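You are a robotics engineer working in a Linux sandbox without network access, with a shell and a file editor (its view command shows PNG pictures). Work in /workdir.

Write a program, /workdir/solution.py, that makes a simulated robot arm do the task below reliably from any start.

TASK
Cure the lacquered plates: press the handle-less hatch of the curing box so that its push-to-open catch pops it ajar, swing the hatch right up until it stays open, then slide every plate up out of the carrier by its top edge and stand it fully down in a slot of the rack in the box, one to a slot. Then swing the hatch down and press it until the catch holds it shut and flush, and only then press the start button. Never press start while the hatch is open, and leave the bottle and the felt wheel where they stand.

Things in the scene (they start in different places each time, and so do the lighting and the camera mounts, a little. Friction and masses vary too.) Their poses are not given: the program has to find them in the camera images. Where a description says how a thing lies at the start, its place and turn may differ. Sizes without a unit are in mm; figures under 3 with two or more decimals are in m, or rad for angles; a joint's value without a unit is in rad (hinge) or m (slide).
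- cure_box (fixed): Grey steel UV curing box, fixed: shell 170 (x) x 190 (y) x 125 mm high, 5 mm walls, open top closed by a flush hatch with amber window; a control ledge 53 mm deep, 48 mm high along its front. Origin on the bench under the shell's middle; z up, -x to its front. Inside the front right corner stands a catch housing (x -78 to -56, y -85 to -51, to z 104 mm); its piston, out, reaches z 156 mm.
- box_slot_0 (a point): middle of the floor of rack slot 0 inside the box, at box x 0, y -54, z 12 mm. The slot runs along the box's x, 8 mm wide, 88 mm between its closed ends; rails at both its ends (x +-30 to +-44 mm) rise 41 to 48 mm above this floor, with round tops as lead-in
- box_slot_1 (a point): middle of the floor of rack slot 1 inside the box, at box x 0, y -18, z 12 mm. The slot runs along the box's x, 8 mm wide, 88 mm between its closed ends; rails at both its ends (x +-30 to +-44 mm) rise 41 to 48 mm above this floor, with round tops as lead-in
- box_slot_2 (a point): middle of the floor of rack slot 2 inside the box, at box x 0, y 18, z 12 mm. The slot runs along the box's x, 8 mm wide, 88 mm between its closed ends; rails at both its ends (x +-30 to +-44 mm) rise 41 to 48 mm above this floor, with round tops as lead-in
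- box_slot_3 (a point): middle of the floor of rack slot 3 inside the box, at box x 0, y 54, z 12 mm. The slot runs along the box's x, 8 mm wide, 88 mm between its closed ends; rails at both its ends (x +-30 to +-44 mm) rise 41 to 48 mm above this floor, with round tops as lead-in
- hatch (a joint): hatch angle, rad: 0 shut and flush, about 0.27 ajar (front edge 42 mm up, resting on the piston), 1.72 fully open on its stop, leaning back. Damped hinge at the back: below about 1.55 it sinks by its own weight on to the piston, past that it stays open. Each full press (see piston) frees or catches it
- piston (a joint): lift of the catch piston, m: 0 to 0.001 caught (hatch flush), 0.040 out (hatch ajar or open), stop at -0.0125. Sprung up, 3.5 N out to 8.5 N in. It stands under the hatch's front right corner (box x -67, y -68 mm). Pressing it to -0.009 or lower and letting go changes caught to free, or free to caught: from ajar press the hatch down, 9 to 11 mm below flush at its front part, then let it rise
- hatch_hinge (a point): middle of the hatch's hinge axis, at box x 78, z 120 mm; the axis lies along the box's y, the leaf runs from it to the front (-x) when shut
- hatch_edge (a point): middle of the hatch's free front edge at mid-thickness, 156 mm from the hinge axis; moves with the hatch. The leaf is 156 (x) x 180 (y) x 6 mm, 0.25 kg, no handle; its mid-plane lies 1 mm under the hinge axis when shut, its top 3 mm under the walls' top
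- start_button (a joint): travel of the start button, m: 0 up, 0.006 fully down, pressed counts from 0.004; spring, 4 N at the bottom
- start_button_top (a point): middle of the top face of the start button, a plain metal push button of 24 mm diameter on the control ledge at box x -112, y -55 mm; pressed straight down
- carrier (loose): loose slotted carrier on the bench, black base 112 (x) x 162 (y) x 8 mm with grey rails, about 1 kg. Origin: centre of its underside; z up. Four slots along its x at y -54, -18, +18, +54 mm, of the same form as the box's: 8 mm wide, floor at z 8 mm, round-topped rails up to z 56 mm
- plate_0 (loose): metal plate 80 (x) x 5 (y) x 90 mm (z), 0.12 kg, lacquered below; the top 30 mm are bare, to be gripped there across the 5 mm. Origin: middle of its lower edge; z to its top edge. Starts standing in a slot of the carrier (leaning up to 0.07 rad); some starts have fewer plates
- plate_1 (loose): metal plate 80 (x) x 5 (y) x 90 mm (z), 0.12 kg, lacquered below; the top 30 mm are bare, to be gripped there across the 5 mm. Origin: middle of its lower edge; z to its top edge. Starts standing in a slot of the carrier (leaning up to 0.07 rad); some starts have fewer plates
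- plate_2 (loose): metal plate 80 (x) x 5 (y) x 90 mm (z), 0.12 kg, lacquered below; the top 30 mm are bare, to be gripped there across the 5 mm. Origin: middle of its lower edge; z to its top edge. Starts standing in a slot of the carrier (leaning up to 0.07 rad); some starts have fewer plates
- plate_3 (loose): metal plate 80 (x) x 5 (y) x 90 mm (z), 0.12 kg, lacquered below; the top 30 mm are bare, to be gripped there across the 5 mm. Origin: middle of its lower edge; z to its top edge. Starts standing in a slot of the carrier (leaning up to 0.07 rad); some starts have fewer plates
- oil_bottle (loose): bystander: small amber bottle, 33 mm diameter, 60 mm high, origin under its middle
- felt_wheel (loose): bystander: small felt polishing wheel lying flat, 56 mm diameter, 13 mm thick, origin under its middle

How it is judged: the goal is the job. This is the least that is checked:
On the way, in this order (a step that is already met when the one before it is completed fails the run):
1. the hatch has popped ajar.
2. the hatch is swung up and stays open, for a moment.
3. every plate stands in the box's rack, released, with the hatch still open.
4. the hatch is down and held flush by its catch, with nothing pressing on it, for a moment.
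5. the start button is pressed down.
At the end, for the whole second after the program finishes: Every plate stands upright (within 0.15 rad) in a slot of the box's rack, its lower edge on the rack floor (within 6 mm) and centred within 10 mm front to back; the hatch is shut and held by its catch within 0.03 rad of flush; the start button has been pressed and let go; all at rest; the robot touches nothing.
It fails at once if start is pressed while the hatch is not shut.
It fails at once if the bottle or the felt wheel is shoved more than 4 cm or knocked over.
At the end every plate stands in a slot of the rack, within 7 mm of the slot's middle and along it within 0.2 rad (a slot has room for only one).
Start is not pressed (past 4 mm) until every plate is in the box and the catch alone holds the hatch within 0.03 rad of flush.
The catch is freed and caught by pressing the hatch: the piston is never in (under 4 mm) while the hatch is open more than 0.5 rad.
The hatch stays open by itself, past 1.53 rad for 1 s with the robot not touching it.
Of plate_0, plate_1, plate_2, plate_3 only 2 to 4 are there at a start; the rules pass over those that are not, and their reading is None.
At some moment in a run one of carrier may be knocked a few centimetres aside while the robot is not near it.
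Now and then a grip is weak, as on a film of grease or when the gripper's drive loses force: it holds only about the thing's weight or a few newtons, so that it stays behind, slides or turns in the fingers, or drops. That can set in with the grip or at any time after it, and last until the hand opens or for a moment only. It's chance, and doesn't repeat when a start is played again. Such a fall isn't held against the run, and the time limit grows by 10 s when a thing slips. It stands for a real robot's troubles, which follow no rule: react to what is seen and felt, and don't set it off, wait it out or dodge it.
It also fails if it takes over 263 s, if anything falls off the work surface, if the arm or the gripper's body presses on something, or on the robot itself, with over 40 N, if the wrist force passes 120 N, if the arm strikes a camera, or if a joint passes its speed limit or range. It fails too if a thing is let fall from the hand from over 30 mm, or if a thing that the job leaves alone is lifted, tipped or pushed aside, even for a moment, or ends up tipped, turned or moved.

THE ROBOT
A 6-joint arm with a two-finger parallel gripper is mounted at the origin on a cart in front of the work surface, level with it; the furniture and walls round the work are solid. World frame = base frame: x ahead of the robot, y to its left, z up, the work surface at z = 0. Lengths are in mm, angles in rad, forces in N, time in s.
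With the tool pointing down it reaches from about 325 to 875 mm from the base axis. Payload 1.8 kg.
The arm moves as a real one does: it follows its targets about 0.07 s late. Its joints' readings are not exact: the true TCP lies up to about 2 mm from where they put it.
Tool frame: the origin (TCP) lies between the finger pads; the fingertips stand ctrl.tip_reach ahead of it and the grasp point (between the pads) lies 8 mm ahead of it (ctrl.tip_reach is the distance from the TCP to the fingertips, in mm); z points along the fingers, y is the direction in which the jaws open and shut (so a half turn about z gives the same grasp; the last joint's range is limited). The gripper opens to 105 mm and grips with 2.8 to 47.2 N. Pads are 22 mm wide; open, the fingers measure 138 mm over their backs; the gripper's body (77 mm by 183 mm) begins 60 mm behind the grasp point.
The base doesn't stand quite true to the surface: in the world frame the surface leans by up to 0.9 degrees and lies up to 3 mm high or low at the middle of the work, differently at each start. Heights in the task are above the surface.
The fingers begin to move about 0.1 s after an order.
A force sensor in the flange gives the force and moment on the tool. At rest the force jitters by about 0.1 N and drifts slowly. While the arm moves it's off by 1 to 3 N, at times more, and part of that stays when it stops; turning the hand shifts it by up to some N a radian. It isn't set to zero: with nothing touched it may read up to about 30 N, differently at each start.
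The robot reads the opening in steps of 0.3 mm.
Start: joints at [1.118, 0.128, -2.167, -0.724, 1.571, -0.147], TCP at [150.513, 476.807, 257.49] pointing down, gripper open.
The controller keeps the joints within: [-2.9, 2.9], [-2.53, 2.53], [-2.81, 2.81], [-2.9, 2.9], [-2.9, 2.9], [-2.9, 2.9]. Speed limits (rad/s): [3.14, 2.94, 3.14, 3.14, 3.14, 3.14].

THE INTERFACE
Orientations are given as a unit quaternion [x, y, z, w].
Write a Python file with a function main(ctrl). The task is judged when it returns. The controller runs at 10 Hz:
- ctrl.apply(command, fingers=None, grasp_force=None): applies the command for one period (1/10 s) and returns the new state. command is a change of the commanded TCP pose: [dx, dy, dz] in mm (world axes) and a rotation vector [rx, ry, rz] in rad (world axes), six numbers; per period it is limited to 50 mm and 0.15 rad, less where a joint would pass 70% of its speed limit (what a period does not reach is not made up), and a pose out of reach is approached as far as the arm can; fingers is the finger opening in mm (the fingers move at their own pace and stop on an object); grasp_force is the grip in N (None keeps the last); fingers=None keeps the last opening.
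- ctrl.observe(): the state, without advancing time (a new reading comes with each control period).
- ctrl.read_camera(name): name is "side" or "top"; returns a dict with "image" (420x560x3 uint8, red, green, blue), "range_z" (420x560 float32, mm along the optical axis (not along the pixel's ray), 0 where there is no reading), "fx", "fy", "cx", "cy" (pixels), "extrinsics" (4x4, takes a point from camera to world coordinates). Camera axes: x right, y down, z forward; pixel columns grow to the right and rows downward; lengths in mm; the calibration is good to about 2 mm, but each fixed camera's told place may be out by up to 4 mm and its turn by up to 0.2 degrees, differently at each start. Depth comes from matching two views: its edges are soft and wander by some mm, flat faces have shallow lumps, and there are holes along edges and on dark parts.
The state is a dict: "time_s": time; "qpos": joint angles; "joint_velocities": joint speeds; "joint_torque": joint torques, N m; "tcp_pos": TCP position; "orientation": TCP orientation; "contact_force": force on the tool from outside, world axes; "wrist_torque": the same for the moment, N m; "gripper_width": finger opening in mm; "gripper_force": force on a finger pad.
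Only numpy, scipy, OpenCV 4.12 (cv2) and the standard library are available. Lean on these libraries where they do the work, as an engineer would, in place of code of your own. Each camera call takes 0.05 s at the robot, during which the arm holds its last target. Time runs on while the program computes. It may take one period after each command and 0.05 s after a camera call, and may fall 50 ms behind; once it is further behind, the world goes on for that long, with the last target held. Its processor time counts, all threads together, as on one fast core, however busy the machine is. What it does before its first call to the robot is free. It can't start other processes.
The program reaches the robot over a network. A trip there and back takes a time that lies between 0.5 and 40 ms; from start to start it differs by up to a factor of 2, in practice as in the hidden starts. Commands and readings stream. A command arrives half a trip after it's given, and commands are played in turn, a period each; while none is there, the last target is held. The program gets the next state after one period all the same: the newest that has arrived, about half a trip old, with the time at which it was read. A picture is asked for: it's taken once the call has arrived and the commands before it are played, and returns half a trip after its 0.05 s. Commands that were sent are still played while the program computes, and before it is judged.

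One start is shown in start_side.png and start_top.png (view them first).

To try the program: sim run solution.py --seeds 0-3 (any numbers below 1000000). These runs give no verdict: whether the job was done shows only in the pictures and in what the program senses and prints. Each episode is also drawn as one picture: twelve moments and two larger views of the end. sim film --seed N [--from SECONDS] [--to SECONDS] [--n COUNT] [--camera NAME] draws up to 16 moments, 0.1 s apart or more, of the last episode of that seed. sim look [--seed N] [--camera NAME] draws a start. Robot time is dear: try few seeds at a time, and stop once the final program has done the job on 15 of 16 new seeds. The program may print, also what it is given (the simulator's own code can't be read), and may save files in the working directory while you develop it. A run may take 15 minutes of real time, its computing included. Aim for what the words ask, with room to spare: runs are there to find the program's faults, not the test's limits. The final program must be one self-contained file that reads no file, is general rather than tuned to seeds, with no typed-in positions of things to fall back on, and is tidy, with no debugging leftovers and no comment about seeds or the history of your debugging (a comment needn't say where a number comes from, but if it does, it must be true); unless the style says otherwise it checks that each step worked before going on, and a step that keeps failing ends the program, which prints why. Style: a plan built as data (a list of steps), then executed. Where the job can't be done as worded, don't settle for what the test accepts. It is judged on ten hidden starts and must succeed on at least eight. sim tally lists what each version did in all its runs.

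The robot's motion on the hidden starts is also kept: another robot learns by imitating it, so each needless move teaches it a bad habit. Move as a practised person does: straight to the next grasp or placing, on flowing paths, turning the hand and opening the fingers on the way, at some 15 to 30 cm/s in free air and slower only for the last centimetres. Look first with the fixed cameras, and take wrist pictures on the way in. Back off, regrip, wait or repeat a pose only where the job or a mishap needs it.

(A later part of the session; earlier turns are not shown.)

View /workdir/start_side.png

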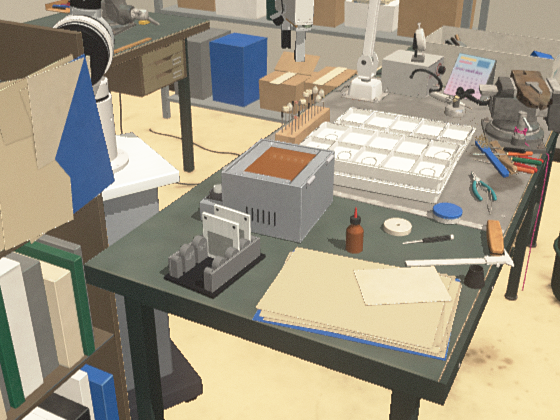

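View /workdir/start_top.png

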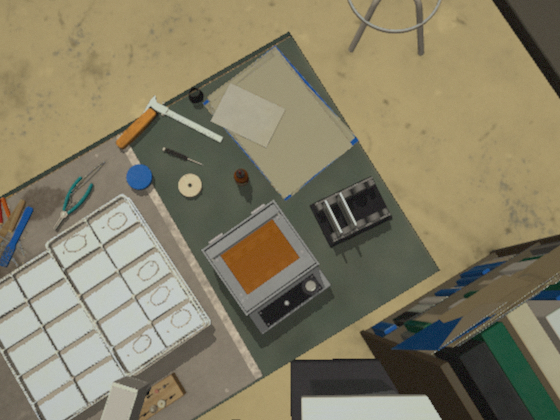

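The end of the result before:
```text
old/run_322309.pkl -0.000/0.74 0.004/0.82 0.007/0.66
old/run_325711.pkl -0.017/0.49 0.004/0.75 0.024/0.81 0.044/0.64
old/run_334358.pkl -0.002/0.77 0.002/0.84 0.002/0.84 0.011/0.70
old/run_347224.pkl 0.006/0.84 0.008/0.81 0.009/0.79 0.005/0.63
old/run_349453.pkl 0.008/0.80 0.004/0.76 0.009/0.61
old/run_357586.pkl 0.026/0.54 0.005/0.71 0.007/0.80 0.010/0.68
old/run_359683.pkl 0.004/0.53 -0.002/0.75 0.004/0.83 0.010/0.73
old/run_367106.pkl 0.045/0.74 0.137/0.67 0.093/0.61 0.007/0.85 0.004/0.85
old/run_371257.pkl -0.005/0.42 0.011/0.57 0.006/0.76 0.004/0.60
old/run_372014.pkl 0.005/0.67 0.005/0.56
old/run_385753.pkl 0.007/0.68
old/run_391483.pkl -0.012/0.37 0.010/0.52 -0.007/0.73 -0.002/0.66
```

```bash
cd /workdir; cat solution.py | sed -n 1,400p
```

```bash
cd /workdir; sed -n '400,$p' solution.py | head -420; awk 'length>120{print FILENAME": "FNR}' solution.py; wc -l solution.py
```

```text
"""Load lacquered plates into a UV curing box and start it.

Everything is worked out in the box's frame (mm, rad).  A hand pose is
(x, y, z, yaw, tilt, roll) of the point between the fingertips: with all angles
zero the fingers point down and the jaws open along the box's y; a positive tilt
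swings the fingertips towards +x.
"""
from collections import namedtuple
from functools import cached_property

import cv2
import numpy as np
from scipy.ndimage import gaussian_filter1d
from scipy.optimize import least_squares
from scipy.spatial import cKDTree
from scipy.spatial.transform import Rotation

cv2.setNumThreads(1)

# Curing box
WALL_TOP, HATCH_TOP = 125.0, 122.0
HINGE = np.array([78.0, 0.0, 120.0])
LEAF_LENGTH, LEAF_HALF = 156.0, 90.0
LEAF_OVER, LEAF_UNDER = 2.0, -4.0       # the leaf's faces, measured from the hinge axis
AJAR, STAYS_OPEN, OPEN = 0.27, 1.55, 1.72
WINDOW = (-49.8, 52.1, 67.7)            # front edge, back edge, half width
BUTTON = (-112.0, -55.0, 69.0)
PISTON = (-67.0, -68.0, 156.0)
RACK_FLOOR = 12.0

# Carrier, slots and plates
CARRIER_HALF, CARRIER_FLOOR = (56.0, 81.0), 8.0
SLOTS, RAIL_HEIGHT = (-54.0, -18.0, 18.0, 54.0), 48.0
PLATE_HALF, PLATE_HEIGHT, PLATE_THICK = 40.0, 90.0, 5.0
LACQUER = (28.0, 8.0, 56.0)             # half width, lower and upper edge of the dark patch
HOLES = (32.0, 82.0, 3.0)               # x, z and radius of the two holes

# Hand and arm
FINGER_HALF, FINGER_THICK = 11.0, 15.0
BODY_HALF = (22.2, 91.6)
BODY_SPAN = (71.0, 174.0)               # the hand's body, measured back from the fingertips
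WRIST_BACK, WRIST_LINK, WRIST_SIDE = 216.0, 204.0, 73.0
JAW_GAP, GRIP_FORCE, HARD_GRIP = 19.0, 25.0, 47.0

# Motion
DT, EXPOSURE = 0.1, 0.05
FAST, SLOW = 280.0, 65.0
ACCEL, HURRY = 800.0, 2000.0
METRIC = np.array([1, 1, 1, 200, 480, 250.0])   # mm of path that one unit of each axis counts for
COMPLIANCE = 0.08                       # mm yielded per period and newton
PRESS = (-56.0, -20.0, HATCH_TOP)       # where the fingertips press the shut hatch
PRESS_DEPTH = 9.7
HOOK_TILT, HOOK_GAP = 0.48, 5.5
GRIP_DEPTH = 25.0                       # fingertips below the plate's top edge
HANG = PLATE_HEIGHT - GRIP_DEPTH        # plate's lower edge below the fingertips
PAD_HEIGHT = HANG + GRIP_DEPTH / 2      # middle of the pads' hold above the plate's lower edge
DESCENT_DRIFT = 1.0                     # a slowly descending hand runs this far ahead in x
TILT_RANGE = (-0.25, 0.2)               # tilts with which the hand fits into the open box
CARRY = WALL_TOP + PLATE_HEIGHT + 1     # fingertip height at which even a slipping plate clears the wall


class StepFailed(Exception):
    """A step did not have its effect."""


class SetBack(StepFailed):
    """What an earlier step should have brought about is missing or has come undone."""


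class Hopeless(StepFailed):
    """Trying again would not help."""


class Frame:
    """A rigid transform that takes points from its own axes to its parent's."""

    def __init__(self, rot, pos):
        self.rot, self.pos = np.asarray(rot, float), np.asarray(pos, float)

    @classmethod
    def planar(cls, x, y, yaw):
        c, s = np.cos(yaw), np.sin(yaw)
        return cls([[c, -s, 0], [s, c, 0], [0, 0, 1]], [x, y, 0])

    @classmethod
    def at(cls, x, y, z):
        return cls(np.eye(3), [x, y, z])

    @classmethod
    def of_hand(cls, hand):
        """Axes at the fingertips, with z pointing back up the fingers."""
        return cls(Rotation.from_euler("ZYX", [hand[3], -hand[4], hand[5]]).as_matrix(), hand[:3])

    @property
    def yaw(self):
        return np.arctan2(self.rot[1, 0], self.rot[0, 0])

    def as_hand(self):
        yaw, pitch, roll = Rotation.from_matrix(self.rot).as_euler("ZYX")
        return pose(self.pos, yaw, -pitch, roll)

    def __call__(self, points):
        return np.asarray(points, float) @ self.rot.T + self.pos

    def __matmul__(self, other):
        return Frame(self.rot @ other.rot, self(other.pos))

    def inv(self):
        return Frame(self.rot.T, -self.pos @ self.rot)


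def pose(point, yaw=0.0, tilt=0.0, roll=0.0):
    return np.array([*point, yaw, tilt, roll], float)


def raised(hand, dz):
    return hand + [0, 0, dz, 0, 0, 0]


def at_height(hand, z):
    return np.r_[hand[:2], z, hand[3:]]


def apart(hand, other):
    """Distance between two poses as seen from above."""
    return np.hypot(*(hand - other)[:2])


def leaf_point(angle, radius, offset, y=0.0):
    """A point of the hatch: `radius` out from the hinge, `offset` towards its outer face."""
    c, s = np.cos(angle), np.sin(angle)
    return HINGE + np.stack(np.broadcast_arrays(offset * s - radius * c, y, offset * c + radius * s), -1)


# --------------------------------------------------------------------------- seeing

class Shot:
    """One picture with depth; `eye` and `hand` are the camera's and the hand's pose when it was taken."""

    def __init__(self, reading, frame=None):
        self.image, self.depth = reading["image"], reading["range_z"]
        self.focal = np.array([reading["fx"], reading["fy"]])
        self.centre = np.array([reading["cx"], reading["cy"]])
        told = np.asarray(reading["extrinsics"])
        self.eye = Frame(told[:3, :3], told[:3, 3])
        if frame is not None:
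            self.eye = frame.inv() @ self.eye
        self.hand = None

    @cached_property
    def grey(self):
        return cv2.transform(self.image.astype(np.float32), np.float32([[1, 1, 1]]) / 3)

    @cached_property
    def amber(self):
        return cv2.transform(self.image.astype(np.float32), np.float32([[1, 0, -1]]))

    @cached_property
    def green(self):
        """Share of green in the colour, which shadows hardly change."""
        return cv2.transform(self.image.astype(np.float32), np.float32([[-0.5, 1, -0.5]])) / (self.grey + 20)

    def cloud(self):
        """The point seen by each pixel; NaN where there is no reading."""
        rows, cols = np.indices(self.depth.shape)
        z = np.where(self.depth > 0, self.depth, np.nan)
        rays = (np.dstack([cols, rows]) - self.centre) / self.focal
        return self.eye(np.dstack([rays * z[..., None], z]))

    def project(self, points):
        local = self.eye.inv()(points)
        return local[..., :2] / local[..., 2:] * self.focal + self.centre

    def sample(self, channel, points, how=cv2.INTER_LINEAR):
        """A channel's values where the points appear in the picture."""
        pixels = self.project(points).astype(np.float32)
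        flat = pixels.reshape(-1, pixels.shape[-2], 2)
        return cv2.remap(channel, flat, None, how).reshape(pixels.shape[:-1])

    def beyond(self, points):
        """How far behind each point the seen surface lies; NaN where there is no reading."""
        seen = self.sample(self.depth, points, cv2.INTER_NEAREST)
        return np.where(seen > 0, seen, np.nan) - self.eye.inv()(points)[..., 2]


def peak(values, positions):
    """Position of the largest value, between samples."""
    k = int(np.argmax(values[1:-1])) + 1
    a, b, c = values[k - 1:k + 2]
    part = np.clip(0.5 * (a - c) / min(a - 2 * b + c, -1e-9), -1, 1)
    return positions[k] + part * (positions[1] - positions[0])


def edge(start, end, outward, pieces):
    """A straight model edge, cut into pieces that are each looked for on their own."""
    cuts = np.linspace(start, end, pieces + 1)
    return [(a, b, np.array(outward, float)) for a, b in zip(cuts, cuts[1:])]


def fit_outline(shot, channel, frame, edges, search, reaches=(3, 3)):
    """Slide and turn `frame` in its own plane until its edges lie where `channel` falls off.

    The outline is first shifted as a whole by up to `search`; then each piece of it
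    looks for its edge within each of `reaches`.  Returns the frame and the distance
    between model and picture that three quarters of the pieces stay within.
    """
    starts, ends, normals = (np.array(part) for part in zip(*edges))
    along = np.linspace(starts, ends, 12, axis=1)
    middles = along.mean(1)
    effect = np.c_[normals[:, :2], middles[:, 0] * normals[:, 1] - middles[:, 1] * normals[:, 0]]

    def falls(reach):
        across = np.arange(-reach, reach + 0.1, 0.5)
        points = along[:, :, None] + across[:, None] * normals[:, None, None]
        profiles = shot.sample(channel, frame(points)).mean(1)
        return across, -gaussian_filter1d(profiles, 2, order=1, mode="nearest")

    across, strength = falls(search)
    votes = np.sqrt(strength.clip(0))
    shift = [peak(votes[side > 0.5].sum(0) + votes[side < -0.5].sum(0)[::-1], across) for side in normals.T[:2]]
    frame = frame @ Frame.planar(*shift, 0)
    for reach in reaches:
        across, strength = falls(reach)
        offsets = np.array([peak(fall, across) for fall in strength])
        fit = least_squares(lambda x: effect @ x - offsets, np.zeros(3), lambda x: effect.copy(),
                            loss="soft_l1", f_scale=0.5, x_scale=[1, 1, 0.02], ftol=1e-3)
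        frame = frame @ Frame.planar(*fit.x)
    return frame, np.percentile(np.abs(fit.fun), 75)


def blobs(mask, least):
    """Masks of the connected regions with at least `least` pixels, largest first."""
    _, labels, stats, _ = cv2.connectedComponentsWithStats(mask.astype(np.uint8))
    sizes = stats[1:, cv2.CC_STAT_AREA]
    return [labels == k + 1 for k in np.argsort(-sizes) if sizes[k] >= least]


def rectangle(points):
    """Frame of the points' bounding rectangle, x along its short side, and its (short, long) size."""
    centre, size, degrees = cv2.minAreaRect(points[:, :2].astype(np.float32))
    yaw = np.radians(degrees) + (np.pi / 2 if size[0] > size[1] else 0)
    return Frame.planar(*centre, (yaw + np.pi / 2) % np.pi - np.pi / 2), np.sort(size)


def window_edges():
    front, back, half = WINDOW
    z = HATCH_TOP
    return (edge((front, -60, z), (front, 60, z), (-1, 0, 0), 4) + edge((back, -60, z), (back, 60, z), (1, 0, 0), 4)
            + edge((-42, half, z), (44, half, z), (0, 1, 0), 3) + edge((-42, -half, z), (44, -half, z), (0, -1, 0), 3))


def find_box(shot):
    """The shut box's frame in the world, from its amber window and the plane of the bench mat."""
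    cloud = shot.cloud()
    hue, saturation, _ = cv2.split(cv2.cvtColor(shot.image, cv2.COLOR_RGB2HSV))
    amber = (hue > 3) & (hue < 23) & (saturation > 90) & (np.abs(cloud[..., 2] - HATCH_TOP) < 20)
    for blob in blobs(amber, 1000):
        window, size = rectangle(cloud[blob])
        if np.abs(size - [WINDOW[1] - WINDOW[0], 2 * WINDOW[2]]).max() < 15:
            break
    else:
        raise StepFailed("the box's window is not to be seen")

    around = cloud - window.pos
    bench = (np.abs(cloud[..., 2]) < 16) & (np.hypot(around[..., 0], around[..., 1]) < 450)
    mat = cv2.erode((bench & (cv2.blur(shot.green, (5, 5)) > 0.05) & (hue > 30)).astype(np.uint8), np.ones((5, 5))) > 0
    points = around[mat][::3]
    terms = np.c_[points[:, :2], np.ones(len(points))]
    slope = least_squares(lambda c: terms @ c - points[:, 2], np.zeros(3), lambda c: terms.copy(),
                          loss="soft_l1", f_scale=2.0, x_scale=[0.01, 0.01, 1], ftol=1e-4).x
    lean = Rotation.from_rotvec([slope[1], -slope[0], 0]).as_matrix()
    box = Frame(lean @ window.rot, cloud[blob].mean(0) - lean[:, 2] * HATCH_TOP)

    ledge = np.array([[(-112, y, 48) for y in range(-40, 70, 5)]], float)
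    misses = [np.nanmedian(np.abs(shot.beyond(box(ledge * [side, side, 1])))) for side in (1, -1)]
    if misses[1] < misses[0]:
        box = box @ Frame.planar(0, 0, np.pi)
    box, miss = fit_outline(shot, shot.amber, box, window_edges(), 10, (6, 3))
    if miss > 1.5:
        raise StepFailed("the box's window does not fit its outline")
    return box


def lattice(xs, ys, zs):
    """Points of a plane lattice: rows follow the first coordinate given as an array, columns the second."""
    axes = [np.asarray(axis, float) for axis in (xs, ys, zs)]
    first = next(k for k, axis in enumerate(axes) if axis.ndim)
    axes[first] = axes[first][:, None]
    return np.stack(np.broadcast_arrays(*axes), -1)


def find_carrier(shot, near=None):
    """The carrier's frame, or None if it is not in plain view; `near` is where it was last seen."""
    cell = 4.0
    centre, span, yaws = (np.zeros(3), 480, np.arange(-np.pi / 2, np.pi / 2, 0.1)) if near is None else \
        (near.pos, 220, near.yaw + np.arange(-0.6, 0.61, 0.075))
    xs, ys = (middle + np.arange(-span, span + 1, cell) for middle in centre[:2])
    points = lattice(xs, ys, 50)
    height = 50 - shot.beyond(points)
    standing = np.float32((height > 30) & (height < 105))
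    standing[(np.abs(points[..., 0] + 25) < 120) & (np.abs(points[..., 1]) < 103)] = 0
    best = []
    for yaw in yaws:
        x, y, _ = np.abs(Frame.planar(0, 0, -yaw)(lattice(*[np.arange(-104, 105, cell)] * 2, 0))).transpose(2, 0, 1)
        rails = (x > 31) & (x < 49) & (y < 73)
        surround = (x < 68) & (y < 92) & ((x > 54) | (y > 78))
        between = (x < 22) & (y < 78)
        pattern = rails / rails.sum() - surround / surround.sum() - 0.3 * between / between.sum()
        scores = cv2.matchTemplate(standing, pattern.astype(np.float32), cv2.TM_CCORR)
        _, score, _, (col, row) = cv2.minMaxLoc(scores)
        best.append((score, xs[row] + 104, ys[col] + 104, yaw))
    hx, hy = np.subtract(CARRIER_HALF, 0.9)     # the mat's colour bleeds a little over the dark base
    outline = (edge((hx, -70, CARRIER_FLOOR), (hx, 70, CARRIER_FLOOR), (1, 0, 0), 4)
               + edge((-hx, -70, 0), (-hx, 70, 0), (-1, 0, 0), 4)
               + edge((-48, hy, 0), (48, hy, 0), (0, 1, 0), 3)
               + edge((-48, -hy, CARRIER_FLOOR), (48, -hy, CARRIER_FLOOR), (0, -1, 0), 3))
    score, *place = max(best)
    carrier, miss = fit_outline(shot, -shot.green, Frame.planar(*place), outline, 12, (7, 4))
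    return carrier if score > 0.25 and miss < 1.5 else None


TopEdge = namedtuple("TopEdge", "x y shines stands")


def top_edge(shot, holder, slot):
    """Seen from above: where a plate's top edge is in a slot, and what speaks for there being one.

    `holder` is the frame of the carrier's or the rack's floor.  Depth at times misses so
    thin an edge and a shadow can dull it, so the two signs are given apart.
    """
    xs, ys = np.arange(-52, 52.1, 0.5), np.arange(-9, 9.1, 0.5) + SLOTS[slot]
    middle = np.abs(xs) < 20
    points = holder(lattice(xs, ys, PLATE_HEIGHT))
    grey = shot.sample(shot.grey, points)
    profile = gaussian_filter1d(np.median(grey[middle], axis=0), 3, mode="nearest")
    y = peak(profile, ys)
    line = np.abs(ys - y) < 1.6
    crest = np.argmax(profile)
    flanks = profile[:crest + 1].min(), profile[crest:].min()
    gaps = shot.beyond(points[middle][:, line])
    rise = gaussian_filter1d(grey[:, line].mean(1), 2, order=1, mode="nearest")
    length = int(4 * PLATE_HALF)
    return TopEdge(peak(rise[:-length] - rise[length:], xs[:-length] + PLATE_HALF), y,
                   bool(profile[crest] > max(2.0 * min(flanks), 1.25 * max(flanks))), bool(np.mean(gaps > 72) < 0.6))


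def face_pattern(cell):
    """The edges of a plate's face, as a correlation kernel for `face_edges`."""
    _, x, z = np.broadcast_arrays(0, np.arange(-45, 45.1, cell), np.arange(-4.5, 94.6, cell)[:, None])

    def patch(inside):
        soft = cv2.GaussianBlur(np.float32(np.clip(inside / cell + 0.5, 0, 1)), (0, 0), 0.7)
        return np.dstack(np.gradient(soft))

    lacquer = patch(np.minimum(LACQUER[0] - np.abs(x), np.minimum(z - LACQUER[1], LACQUER[2] - z)))
    holes = patch(HOLES[2] - np.hypot(np.abs(x) - HOLES[0], z - HOLES[1]))
    outline = patch(np.minimum(PLATE_HALF - np.abs(x), np.minimum(z, PLATE_HEIGHT - z)))
    pattern = np.dstack([-lacquer - 3 * holes, 0.4 * np.abs(outline)])
    return np.float32(pattern / np.abs(pattern).sum())


def face_edges(grey, visible):
    """Signed and unsigned brightness steps of a picture, strong ones capped and hidden ones left out."""
    steps = np.clip(np.dstack(np.gradient(np.log(grey + 10))) / 0.07, -1, 1) * visible[..., None]
    return np.float32(np.dstack([steps, np.abs(steps)]))


def turned(plate, angle, height):
    """A plate's frame turned in its own plane about the point `height` up its middle line."""
    return plate @ Frame.of_hand(pose((0, 0, height), tilt=angle)) @ Frame.at(0, 0, -height)


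def sight_plate(shot, plate, turn, reach):
    """Look for a plate's face in its own plane, within `turn` and `reach` of the frame `plate`.

    Returns the frame that matches best and the strength of the match.
    """
    cell = 1.5
    pattern = face_pattern(cell)
    margin = cell * round(reach / cell)
    xs, zs = np.arange(-45 - margin, 45.1 + margin, cell), np.arange(-4.5 - margin, 94.6 + margin, cell)
    face = np.sign(plate.inv()(shot.eye.pos)[1]) * PLATE_THICK / 2
    grid = lattice(xs, face, zs).transpose(1, 0, 2)
    shifts = np.arange(-margin, margin + 0.1, cell)

    def match(angle):
        trial = turned(plate, angle, PAD_HEIGHT)
        points = trial(grid)
        edges = face_edges(shot.sample(shot.grey, points), ~(shot.beyond(points) < -22))
        scores = cv2.matchTemplate(edges, pattern, cv2.TM_CCORR)
        _, score, _, (col, row) = cv2.minMaxLoc(scores)
        return trial @ Frame.at(peak(scores[row], shifts), 0, peak(scores[:, col], shifts)), score

    if not turn:
        return match(0.0)
    angles = np.arange(-turn, turn + 0.01, 0.04)
    return match(peak(np.array([match(angle)[1] for angle in angles]), angles))


def hatch_angle(shot):
```

```text
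def hatch_angle(shot):
    """The hatch angle that best explains the side camera's depth."""
    angles = np.arange(0, OPEN + 0.01, 0.02)
    radius, y = (part.ravel() for part in np.meshgrid(np.linspace(70, 145, 8), np.linspace(-75, 75, 12)))
    gaps = np.abs(shot.beyond(leaf_point(angles[:, None], radius, LEAF_OVER, y)))
    return angles[np.argmin(np.fmin(gaps, 20).mean(1))]


def hand_offset(shot):
    """How far the top camera sees the hand from where the joints put it, or None."""
    hx, hy = BODY_HALF
    z = BODY_SPAN[1]
    outline = []
    for side in (1, -1):
        outline += edge((-16, side * hy, z), (16, side * hy, z), (0, side, 0), 2)
        for face in (1, -1):
            outline += edge((face * hx, side * 50, z), (face * hx, side * 85, z), (face, 0, 0), 2)
    told = Frame.of_hand(shot.hand)
    seen, miss = fit_outline(shot, shot.grey, told, outline, 14)
    return seen.pos - told.pos if miss < 1.3 else None


# --------------------------------------------------------------------------- moving

Via = namedtuple("Via", "pose speed blend", defaults=(FAST, 0.0))


def timed_path(start, vias, start_speed, end_speed, accel):
    """Poses, one a period, along the vias with rounded corners and bounded acceleration."""
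    corners = [start * METRIC] + [via.pose * METRIC for via in vias]
    points, limits = [corners[0]], [vias[0].speed]
    for k, via in enumerate(vias, 1):
        here = corners[k]
        curve = [here]
        if k < len(vias) and via.blend:
            back, ahead = points[-1] - here, corners[k + 1] - here
            share = 1.0 if k + 1 == len(vias) else 0.5
            cut = min(via.blend, np.linalg.norm(back), share * np.linalg.norm(ahead))
            u = np.linspace(0, 1, max(int(cut), 3))[:, None]
            curve = here + cut * ((1 - u) ** 2 * back / (np.linalg.norm(back) + 1e-9)
                                  + u ** 2 * ahead / (np.linalg.norm(ahead) + 1e-9))
        count = max(int(np.linalg.norm(curve[0] - points[-1]) / 2), 2)
        for point in [*np.linspace(points[-1], curve[0], count + 1)[1:], *curve[1:]]:
            if np.linalg.norm(point - points[-1]) > 1e-3:
                points.append(point)
                limits.append(via.speed)
    points, speed = np.array(points), np.array(limits, float)
    if len(points) < 3:
        return [vias[-1].pose]
    steps = np.diff(points, axis=0)
    lengths = np.linalg.norm(steps, axis=1)
    bends = np.linalg.norm(np.diff(steps / lengths[:, None], axis=0), axis=1) * 2 / (lengths[1:] + lengths[:-1])
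    speed[1:-1] = np.minimum(speed[1:-1], np.sqrt(1.5 * accel / (bends + 1e-9)))
    speed[0], speed[-1] = start_speed, end_speed
    gain = 2 * accel * np.r_[0, np.cumsum(lengths)]
    speed = np.sqrt(np.minimum(np.minimum.accumulate(speed ** 2 - gain) + gain,
                               np.minimum.accumulate((speed ** 2 + gain)[::-1])[::-1] - gain).clip(0))
    times = np.r_[0, np.cumsum(2 * lengths / (speed[1:] + speed[:-1]))]
    ticks = np.linspace(0, times[-1], max(int(times[-1] / DT + 0.7), 1) + 1)[1:]
    return np.stack([np.interp(ticks, times, axis) for axis in points.T], -1) / METRIC


class Arm:
    """Commands and readings of the robot, in the box's frame."""

    FLIP = np.diag([1.0, -1.0, -1.0])

    def __init__(self, ctrl, box):
        self.ctrl, self.box = ctrl, box
        self.state = ctrl.observe()
        self.target = self.pose
        self.velocity, self.speed = np.zeros(6), 0.0
        self.opening, self.grip = None, GRIP_FORCE
        self.tare()

    @property
    def pose(self):
        rot = Rotation.from_quat(self.state["orientation"]).as_matrix()
        tip = self.state["tcp_pos"] + rot[:, 2] * self.ctrl.tip_reach
        return (self.box.inv() @ Frame(rot @ self.FLIP, tip)).as_hand()

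    @property
    def force(self):
        return (self.state["contact_force"] - self.zero) @ self.box.rot

    @property
    def width(self):
        return self.state["gripper_width"]

    def tare(self):
        self.zero = np.array(self.state["contact_force"])

    def correct(self, offset):
        """Take note that the hand really is `offset` from where it was thought to be."""
        self.box = Frame(self.box.rot, self.box(-offset))
        self.target = self.target + np.r_[offset, 0, 0, 0]

    def step(self, target):
        old, new = (self.box @ Frame.of_hand(hand) for hand in (self.target, target))
        tcp = (0, 0, self.ctrl.tip_reach)
        command = np.r_[new(tcp) - old(tcp), Rotation.from_matrix(new.rot @ old.rot.T).as_rotvec()]
        self.state = self.ctrl.apply(command, fingers=self.opening, grasp_force=self.grip)
        self.velocity = (target - self.target) * METRIC / DT
        self.speed = np.linalg.norm(self.velocity)
        self.target = np.array(target)

    def hold(self, periods):
        for _ in range(periods):
            self.step(self.target)

    def move(self, vias, end_speed=0.0, stop=None, give=None, accel=ACCEL):
        """Follow the vias; returns False if `stop()` cut the move short.

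        `give` holds, per axis, the force above which the path yields to what it touches.
        """
        yielded = np.zeros(6)
        for target in timed_path(self.target, vias, self.speed, end_speed, accel):
            if give is not None:
                force = self.force
                yielded[:3] += np.clip(COMPLIANCE * (force - np.clip(force, -np.array(give), give)), -3, 3)
            self.step(target + yielded)
            if stop and stop():
                return False
        self.speed = end_speed
        return True

    def line_up(self, tolerance):
        """Let the hand come over its target before it goes on down."""
        speed = self.speed
        for _ in range(8):
            if apart(self.pose, self.target) < tolerance:
                self.speed = speed
                return
            self.hold(1)
        self.target = self.pose
        raise StepFailed("the arm did not reach its target")

    def creep_down(self, lowest, speed, force):
        """Creep down until something pushes back with `force` (True) or the hand is at `lowest` (False)."""
        drop = speed * DT
        while self.force[2] < force and self.target[2] > lowest - 8:
            drop = min(speed * DT, self.pose[2] - drop - lowest)    # the last drop has yet to show in the pose
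            if drop < 0.2:
                break
            self.step(raised(self.target, -drop))
        self.speed = 0.0
        return self.force[2] >= force

    def swerve(self, towards):
        """Keep only as much of the present speed as already leads towards a pose."""
        way = (towards - self.target) * METRIC
        self.speed = max(self.velocity @ way / (np.linalg.norm(way) + 1e-9), 0.0)

    def ease(self):
        """Take the pressure off what the hand rests on."""
        self.step(np.r_[self.target[:2], self.pose[2], self.target[3:]])
        self.speed = 0.0

    def set_jaws(self, opening):
        """Open or shut the fingers and wait until they are there or hold something."""
        self.opening = opening
        for period in range(12):
            before = self.width
            self.hold(1)
            arrived = abs(self.width - opening) < 6 if opening else self.state["gripper_force"] > GRIP_FORCE / 2
            if arrived or (period > 1 and abs(self.width - before) < 0.5):
                return


# --------------------------------------------------------------------------- the job

def hook_pose(angle, tilt, depth, gap=0.0):
    """The hand with the front of its fingers `gap` from the hatch's lower edge and their tips `depth` past it."""
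    along, front = np.array([np.sin(tilt), 0, -np.cos(tilt)]), np.array([np.cos(tilt), 0, np.sin(tilt)])
    lip = leaf_point(angle, LEAF_LENGTH, LEAF_UNDER, PRESS[1])
    return pose(lip + depth * along - (FINGER_HALF + gap) * front, tilt=tilt)


def slot_frame(holder, slot):
    """Frame of a plate that stands upright in the middle of a slot."""
    return holder @ Frame.at(0, SLOTS[slot], 0)


RACK = Frame.at(0, 0, RACK_FLOOR)


class Job:
    """What is known about the scene, and the actions that the plan's steps name.

    An action is told how often it has failed before, and raises StepFailed if it does again.
    """

    def __init__(self, ctrl):
        self.ctrl = ctrl
        self.arm = None
        self.box_for = {}           # per camera: the box's frame as that camera sees it
        self.side_bias = None       # where the side camera sees the carrier's plates, from where they are
        self.furniture = None       # tall things round the work
        self.carrier = None         # frame of the carrier's floor
        self.carrier_known = False  # nothing has happened to the carrier since it was last seen
        self.count = 0              # plates in all
        self.waiting = {}           # carrier slot: top edge of its plate
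        self.racked = set()         # rack slots that hold a plate
        self.held = None            # frame of the gripped plate in the hand's axes
        self.slot = None            # rack slot that the gripped plate is bound for
        self.touched = self.hand_found = False

    # ---- looking

    def look(self, name):
        arm = self.arm
        start, before = arm.state["time_s"], arm.pose
        shot = Shot(self.ctrl.read_camera(name), self.box_for[name])
        arm.state = self.ctrl.observe()
        share = 1 - EXPOSURE / max(arm.state["time_s"] - start, EXPOSURE)
        shot.hand = before + share * (arm.pose - before)
        return shot

    def survey(self, attempt):
        top, side = self.ctrl.read_camera("top"), self.ctrl.read_camera("side")
        box = find_box(Shot(top))
        view = Shot(side)
        self.box_for = {"top": box, "side": fit_outline(view, view.amber, box, window_edges(), 28, (6, 4))[0]}
        top, side = Shot(top, box), Shot(side, self.box_for["side"])
        if not self.see_carrier(top):
            raise StepFailed("the carrier is not to be seen")
        self.count_waiting(top, side)
        if not self.waiting:
            raise StepFailed("there are no plates in the carrier")
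        self.count = len(self.waiting)
        plates = [self.plate_top(slot) for slot in self.waiting]
        self.side_bias = np.median([sight_plate(side, plate, 0, 9)[0].pos - plate.pos for plate in plates], axis=0)
        cloud = top.cloud()[::2, ::2]
        self.furniture = cKDTree(cloud[cloud[..., 2] > 200])
        self.arm = Arm(self.ctrl, box)

    def plate_top(self, slot):
        """Frame of an upright plate whose top edge is where that of a waiting plate was seen."""
        return self.carrier @ Frame.at(self.waiting[slot].x, self.waiting[slot].y, 0)

    def see_carrier(self, top):
        """Bring the places of the carrier and its plates up to date; False if it is hidden."""
        carrier = find_carrier(top, self.carrier)
        self.carrier_known = carrier is not None
        if self.carrier_known:
            self.carrier = carrier @ Frame.at(0, 0, CARRIER_FLOOR)
            edges = {slot: top_edge(top, self.carrier, slot) for slot in range(len(SLOTS))}
            self.waiting = {slot: edge for slot, edge in edges.items()
                            if slot in self.waiting or edge.shines and edge.stands}
        return self.carrier_known

    def count_waiting(self, top, side):
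        """Decide afresh which slots of the carrier hold a plate, by two signs out of three."""
        self.waiting = {slot: top_edge(top, self.carrier, slot) for slot in range(len(SLOTS))}
        self.waiting = {slot: edge for slot, edge in self.waiting.items()
                        if edge.shines + edge.stands + (sight_plate(side, self.plate_top(slot), 0, 6)[1] > 0.3) >= 2}

    def stand_back(self, y):
        """Take the hand up and over to `y`, out of the top camera's way."""
        arm = self.arm
        here, aside = arm.target, pose((-5, y, 185))
        if apart(here, aside) > 5:
            arm.opening = JAW_GAP
            arm.move([Via(at_height(here, max(here[2], 185)), 200, 30), Via(aside)])

    # ---- hatch and button

    def work_catch(self, attempt):
        """From contact with the hatch, press it far enough to work the catch."""
        self.arm.creep_down(HATCH_TOP - PRESS_DEPTH - attempt, 18, 18)
        self.arm.hold(1)

    def press_hatch(self, attempt):
        """Press the shut hatch; the first touch also gives the box's true height."""
        arm = self.arm
        arm.opening = 0.0
        arm.move([Via(raised(pose(PRESS), 70), FAST, 60), Via(raised(pose(PRESS), 10))], end_speed=20)
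        arm.tare()
        if not arm.creep_down(HATCH_TOP - 14, 14, 3.5):
            raise StepFailed("the hatch was not met")
        again, self.touched = self.touched, True
        if not again:
            arm.correct(np.array([0, 0, HATCH_TOP - 1.0 - arm.pose[2]]))
        self.work_catch(int(again))

    def find_hand(self, attempt):
        """Tie the arm to the top camera by a picture of the resting hand."""
        if attempt:
            self.arm.move([Via(at_height(self.arm.target, 185), 150, 15), Via(pose((PRESS[0], -45 * attempt, 185)))])
            self.arm.hold(3)
        offset = hand_offset(self.look("top"))
        if offset is None:
            raise StepFailed("the hand is not to be seen")
        self.arm.correct(offset)
        self.hand_found = True

    def release_hatch(self, attempt):
        """Let the hatch rise, and bring the fingers round in front of its edge meanwhile."""
        arm = self.arm
        ready = hook_pose(AJAR, HOOK_TILT, -8, HOOK_GAP)
        arm.move([Via(raised(arm.target, 14), 70), Via(pose((PRESS[0] - 6, PRESS[1], 180), tilt=0.15), FAST, 20),
                  Via(raised(ready, 10), FAST, 12), Via(ready)], end_speed=30)
        if hatch_angle(self.look("side")) < AJAR / 2:
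            raise SetBack("the hatch did not pop ajar")

    def raise_hatch(self, attempt):
        """Hook the fingertips under the edge and follow its arc.

        The pads cling to the edge, so while they push mostly towards the hinge they must
        only ever slide outwards along it, or they would wedge.
        """
        arm = self.arm
        if attempt:
            ready = hook_pose(AJAR, HOOK_TILT, -8, HOOK_GAP)
            arm.move([Via(pose((-20, PRESS[1], 290)), FAST, 40),
                      Via(pose((-95, PRESS[1], 215), tilt=0.2), 150, 20), Via(ready)])
        arm.tare()
        vias = [Via(hook_pose(AJAR, HOOK_TILT, 19 + attempt, HOOK_GAP), 80, 4)]
        for angle in np.linspace(AJAR + 0.1, OPEN - 0.05, 14):
            tilt = np.interp(angle, [0.65, 1.55], [HOOK_TILT, 0])
            depth = np.interp(angle, [0.37, 0.65, 1.3], [14, 11.5, 18]) + 2 * attempt
            vias.append(Via(hook_pose(angle, tilt, depth), np.interp(angle, [0.4, 0.8], [100, 240]), 15))
        arm.move(vias, give=(9, np.inf, 9))
        if hatch_angle(self.look("side")) < STAYS_OPEN:
            raise StepFailed("the hatch is not up")
        self.see_carrier(self.look("top"))

    def shut_hatch(self, attempt):
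        """Reach behind the hatch, draw it forward, follow it down and press it home."""
        arm = self.arm
        press = pose(PRESS)
        if attempt and hatch_angle(self.look("side")) < 1.0:
            arm.move([Via(at_height(arm.target, 190), FAST, 20), Via(raised(press, 68), FAST, 20),
                      Via(raised(press, 50))], end_speed=80)
        else:
            behind = pose(leaf_point(OPEN, LEAF_LENGTH, LEAF_OVER, PRESS[1]) + [FINGER_HALF + 11, 0, 0])
            arm.move([Via(at_height(arm.target, max(arm.target[2] + 5, WALL_TOP)), 200)], end_speed=200)
            arm.opening = 0.0
            vias = [Via(raised(arm.target, 25), FAST, 20), Via(pose((45, PRESS[1], behind[2] + 22)), FAST, 35),
                    Via(raised(behind, 22), FAST, 18), Via(raised(behind, -20), FAST, 12)]
            for angle in np.linspace(STAYS_OPEN, AJAR + 0.15, 10):
                vias.append(Via(pose(leaf_point(angle, 140, LEAF_OVER, PRESS[1]) + [FINGER_HALF, 0, 0]), 200, 15))
            arm.move(vias, end_speed=150)
        arm.tare()
        if not arm.move([Via(raised(press, 38), 150, 10), Via(raised(press, -3), 80)], end_speed=20,
                        stop=lambda: arm.force[2] > 22):
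            arm.ease()
            raise StepFailed("something is in the hatch's way")
        self.work_catch(attempt)
        over_button = pose(BUTTON) + [-2, 0, 6, 0, 0, 0]
        arm.move([Via(raised(arm.target, 14), 70), Via(raised(press, 28), FAST, 15),
                  Via(pose((BUTTON[0] - 6, BUTTON[1], HATCH_TOP + 28)), FAST, 25), Via(over_button)])
        if hatch_angle(self.look("side")) > AJAR / 2:
            raise StepFailed("the catch does not hold the hatch")

    def press_start(self, attempt):
        arm = self.arm
        if attempt:
            arm.move([Via(at_height(arm.target, BUTTON[2] + 6))])
        arm.tare()
        arm.move([Via(at_height(arm.target, BUTTON[2] - 3), 35)], end_speed=10, stop=lambda: arm.force[2] > 7)
        bottomed = arm.creep_down(BUTTON[2] - 12, 8, 7) and arm.pose[2] < BUTTON[2] - 4
        arm.move([Via(raised(arm.target, 80))])
        if not bottomed:
            raise StepFailed("the start button did not go down")

    # ---- plates

    def total(self):
        return max(self.count, len(self.racked) + len(self.waiting))

    def next_is(self, number):
        """A test of whether the plate to be loaded next is the one of this number."""
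        return lambda: len(self.racked) + 1 == number <= self.total()

    def unsure_of_plates(self):
        missing = self.total() - len(self.racked)
        return missing > len(self.waiting) or missing > 0 and not self.carrier_known

    def free_in_rack(self):
        return [slot for slot in range(len(SLOTS)) if slot not in self.racked]

    def holds_plate(self):
        return abs(self.arm.width - PLATE_THICK) < 2

    def grip_is_weak(self):
        return self.arm.state["gripper_force"] < 0.6 * GRIP_FORCE

    def take_stock(self, attempt):
        """After a mishap, see where the carrier and the plates are."""
        self.stand_back(SLOTS[2])
        top = self.look("top")
        if not self.see_carrier(top):
            self.stand_back(215)
            top = self.look("top")
            if not self.see_carrier(top):
                raise StepFailed("the carrier is not to be seen")
        self.count_waiting(top, self.look("side"))
        if len(self.waiting) + len(self.racked) < self.count:
            self.find_dropped()

    def find_dropped(self):
        """Feel for a dropped plate in the rack's free slots; if it stands fully down in one, it is loaded."""
        arm = self.arm
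        self.stand_back(215)
        top = self.look("top")
        edges = {slot: top_edge(top, RACK, slot) for slot in self.free_in_rack()}
        level = RACK_FLOOR + PLATE_HEIGHT
        arm.opening = 0.0
        for slot in sorted(edges, key=lambda slot: (edges[slot].stands, edges[slot].shines), reverse=True):
            probe = pose((0, SLOTS[slot], level), tilt=-0.1)
            arm.move([Via(at_height(probe, max(arm.target[2], 150)), FAST, 20), Via(at_height(probe, 140))], end_speed=25)
            arm.tare()
            met = arm.creep_down(level - 5, 22, 3)
            height = arm.pose[2] - level
            arm.ease()
            if met and abs(height - 1) < 3:
                self.racked.add(slot)
                self.see_carrier(self.look("top"))
                return
solution.py: 811
1073 solution.py
```

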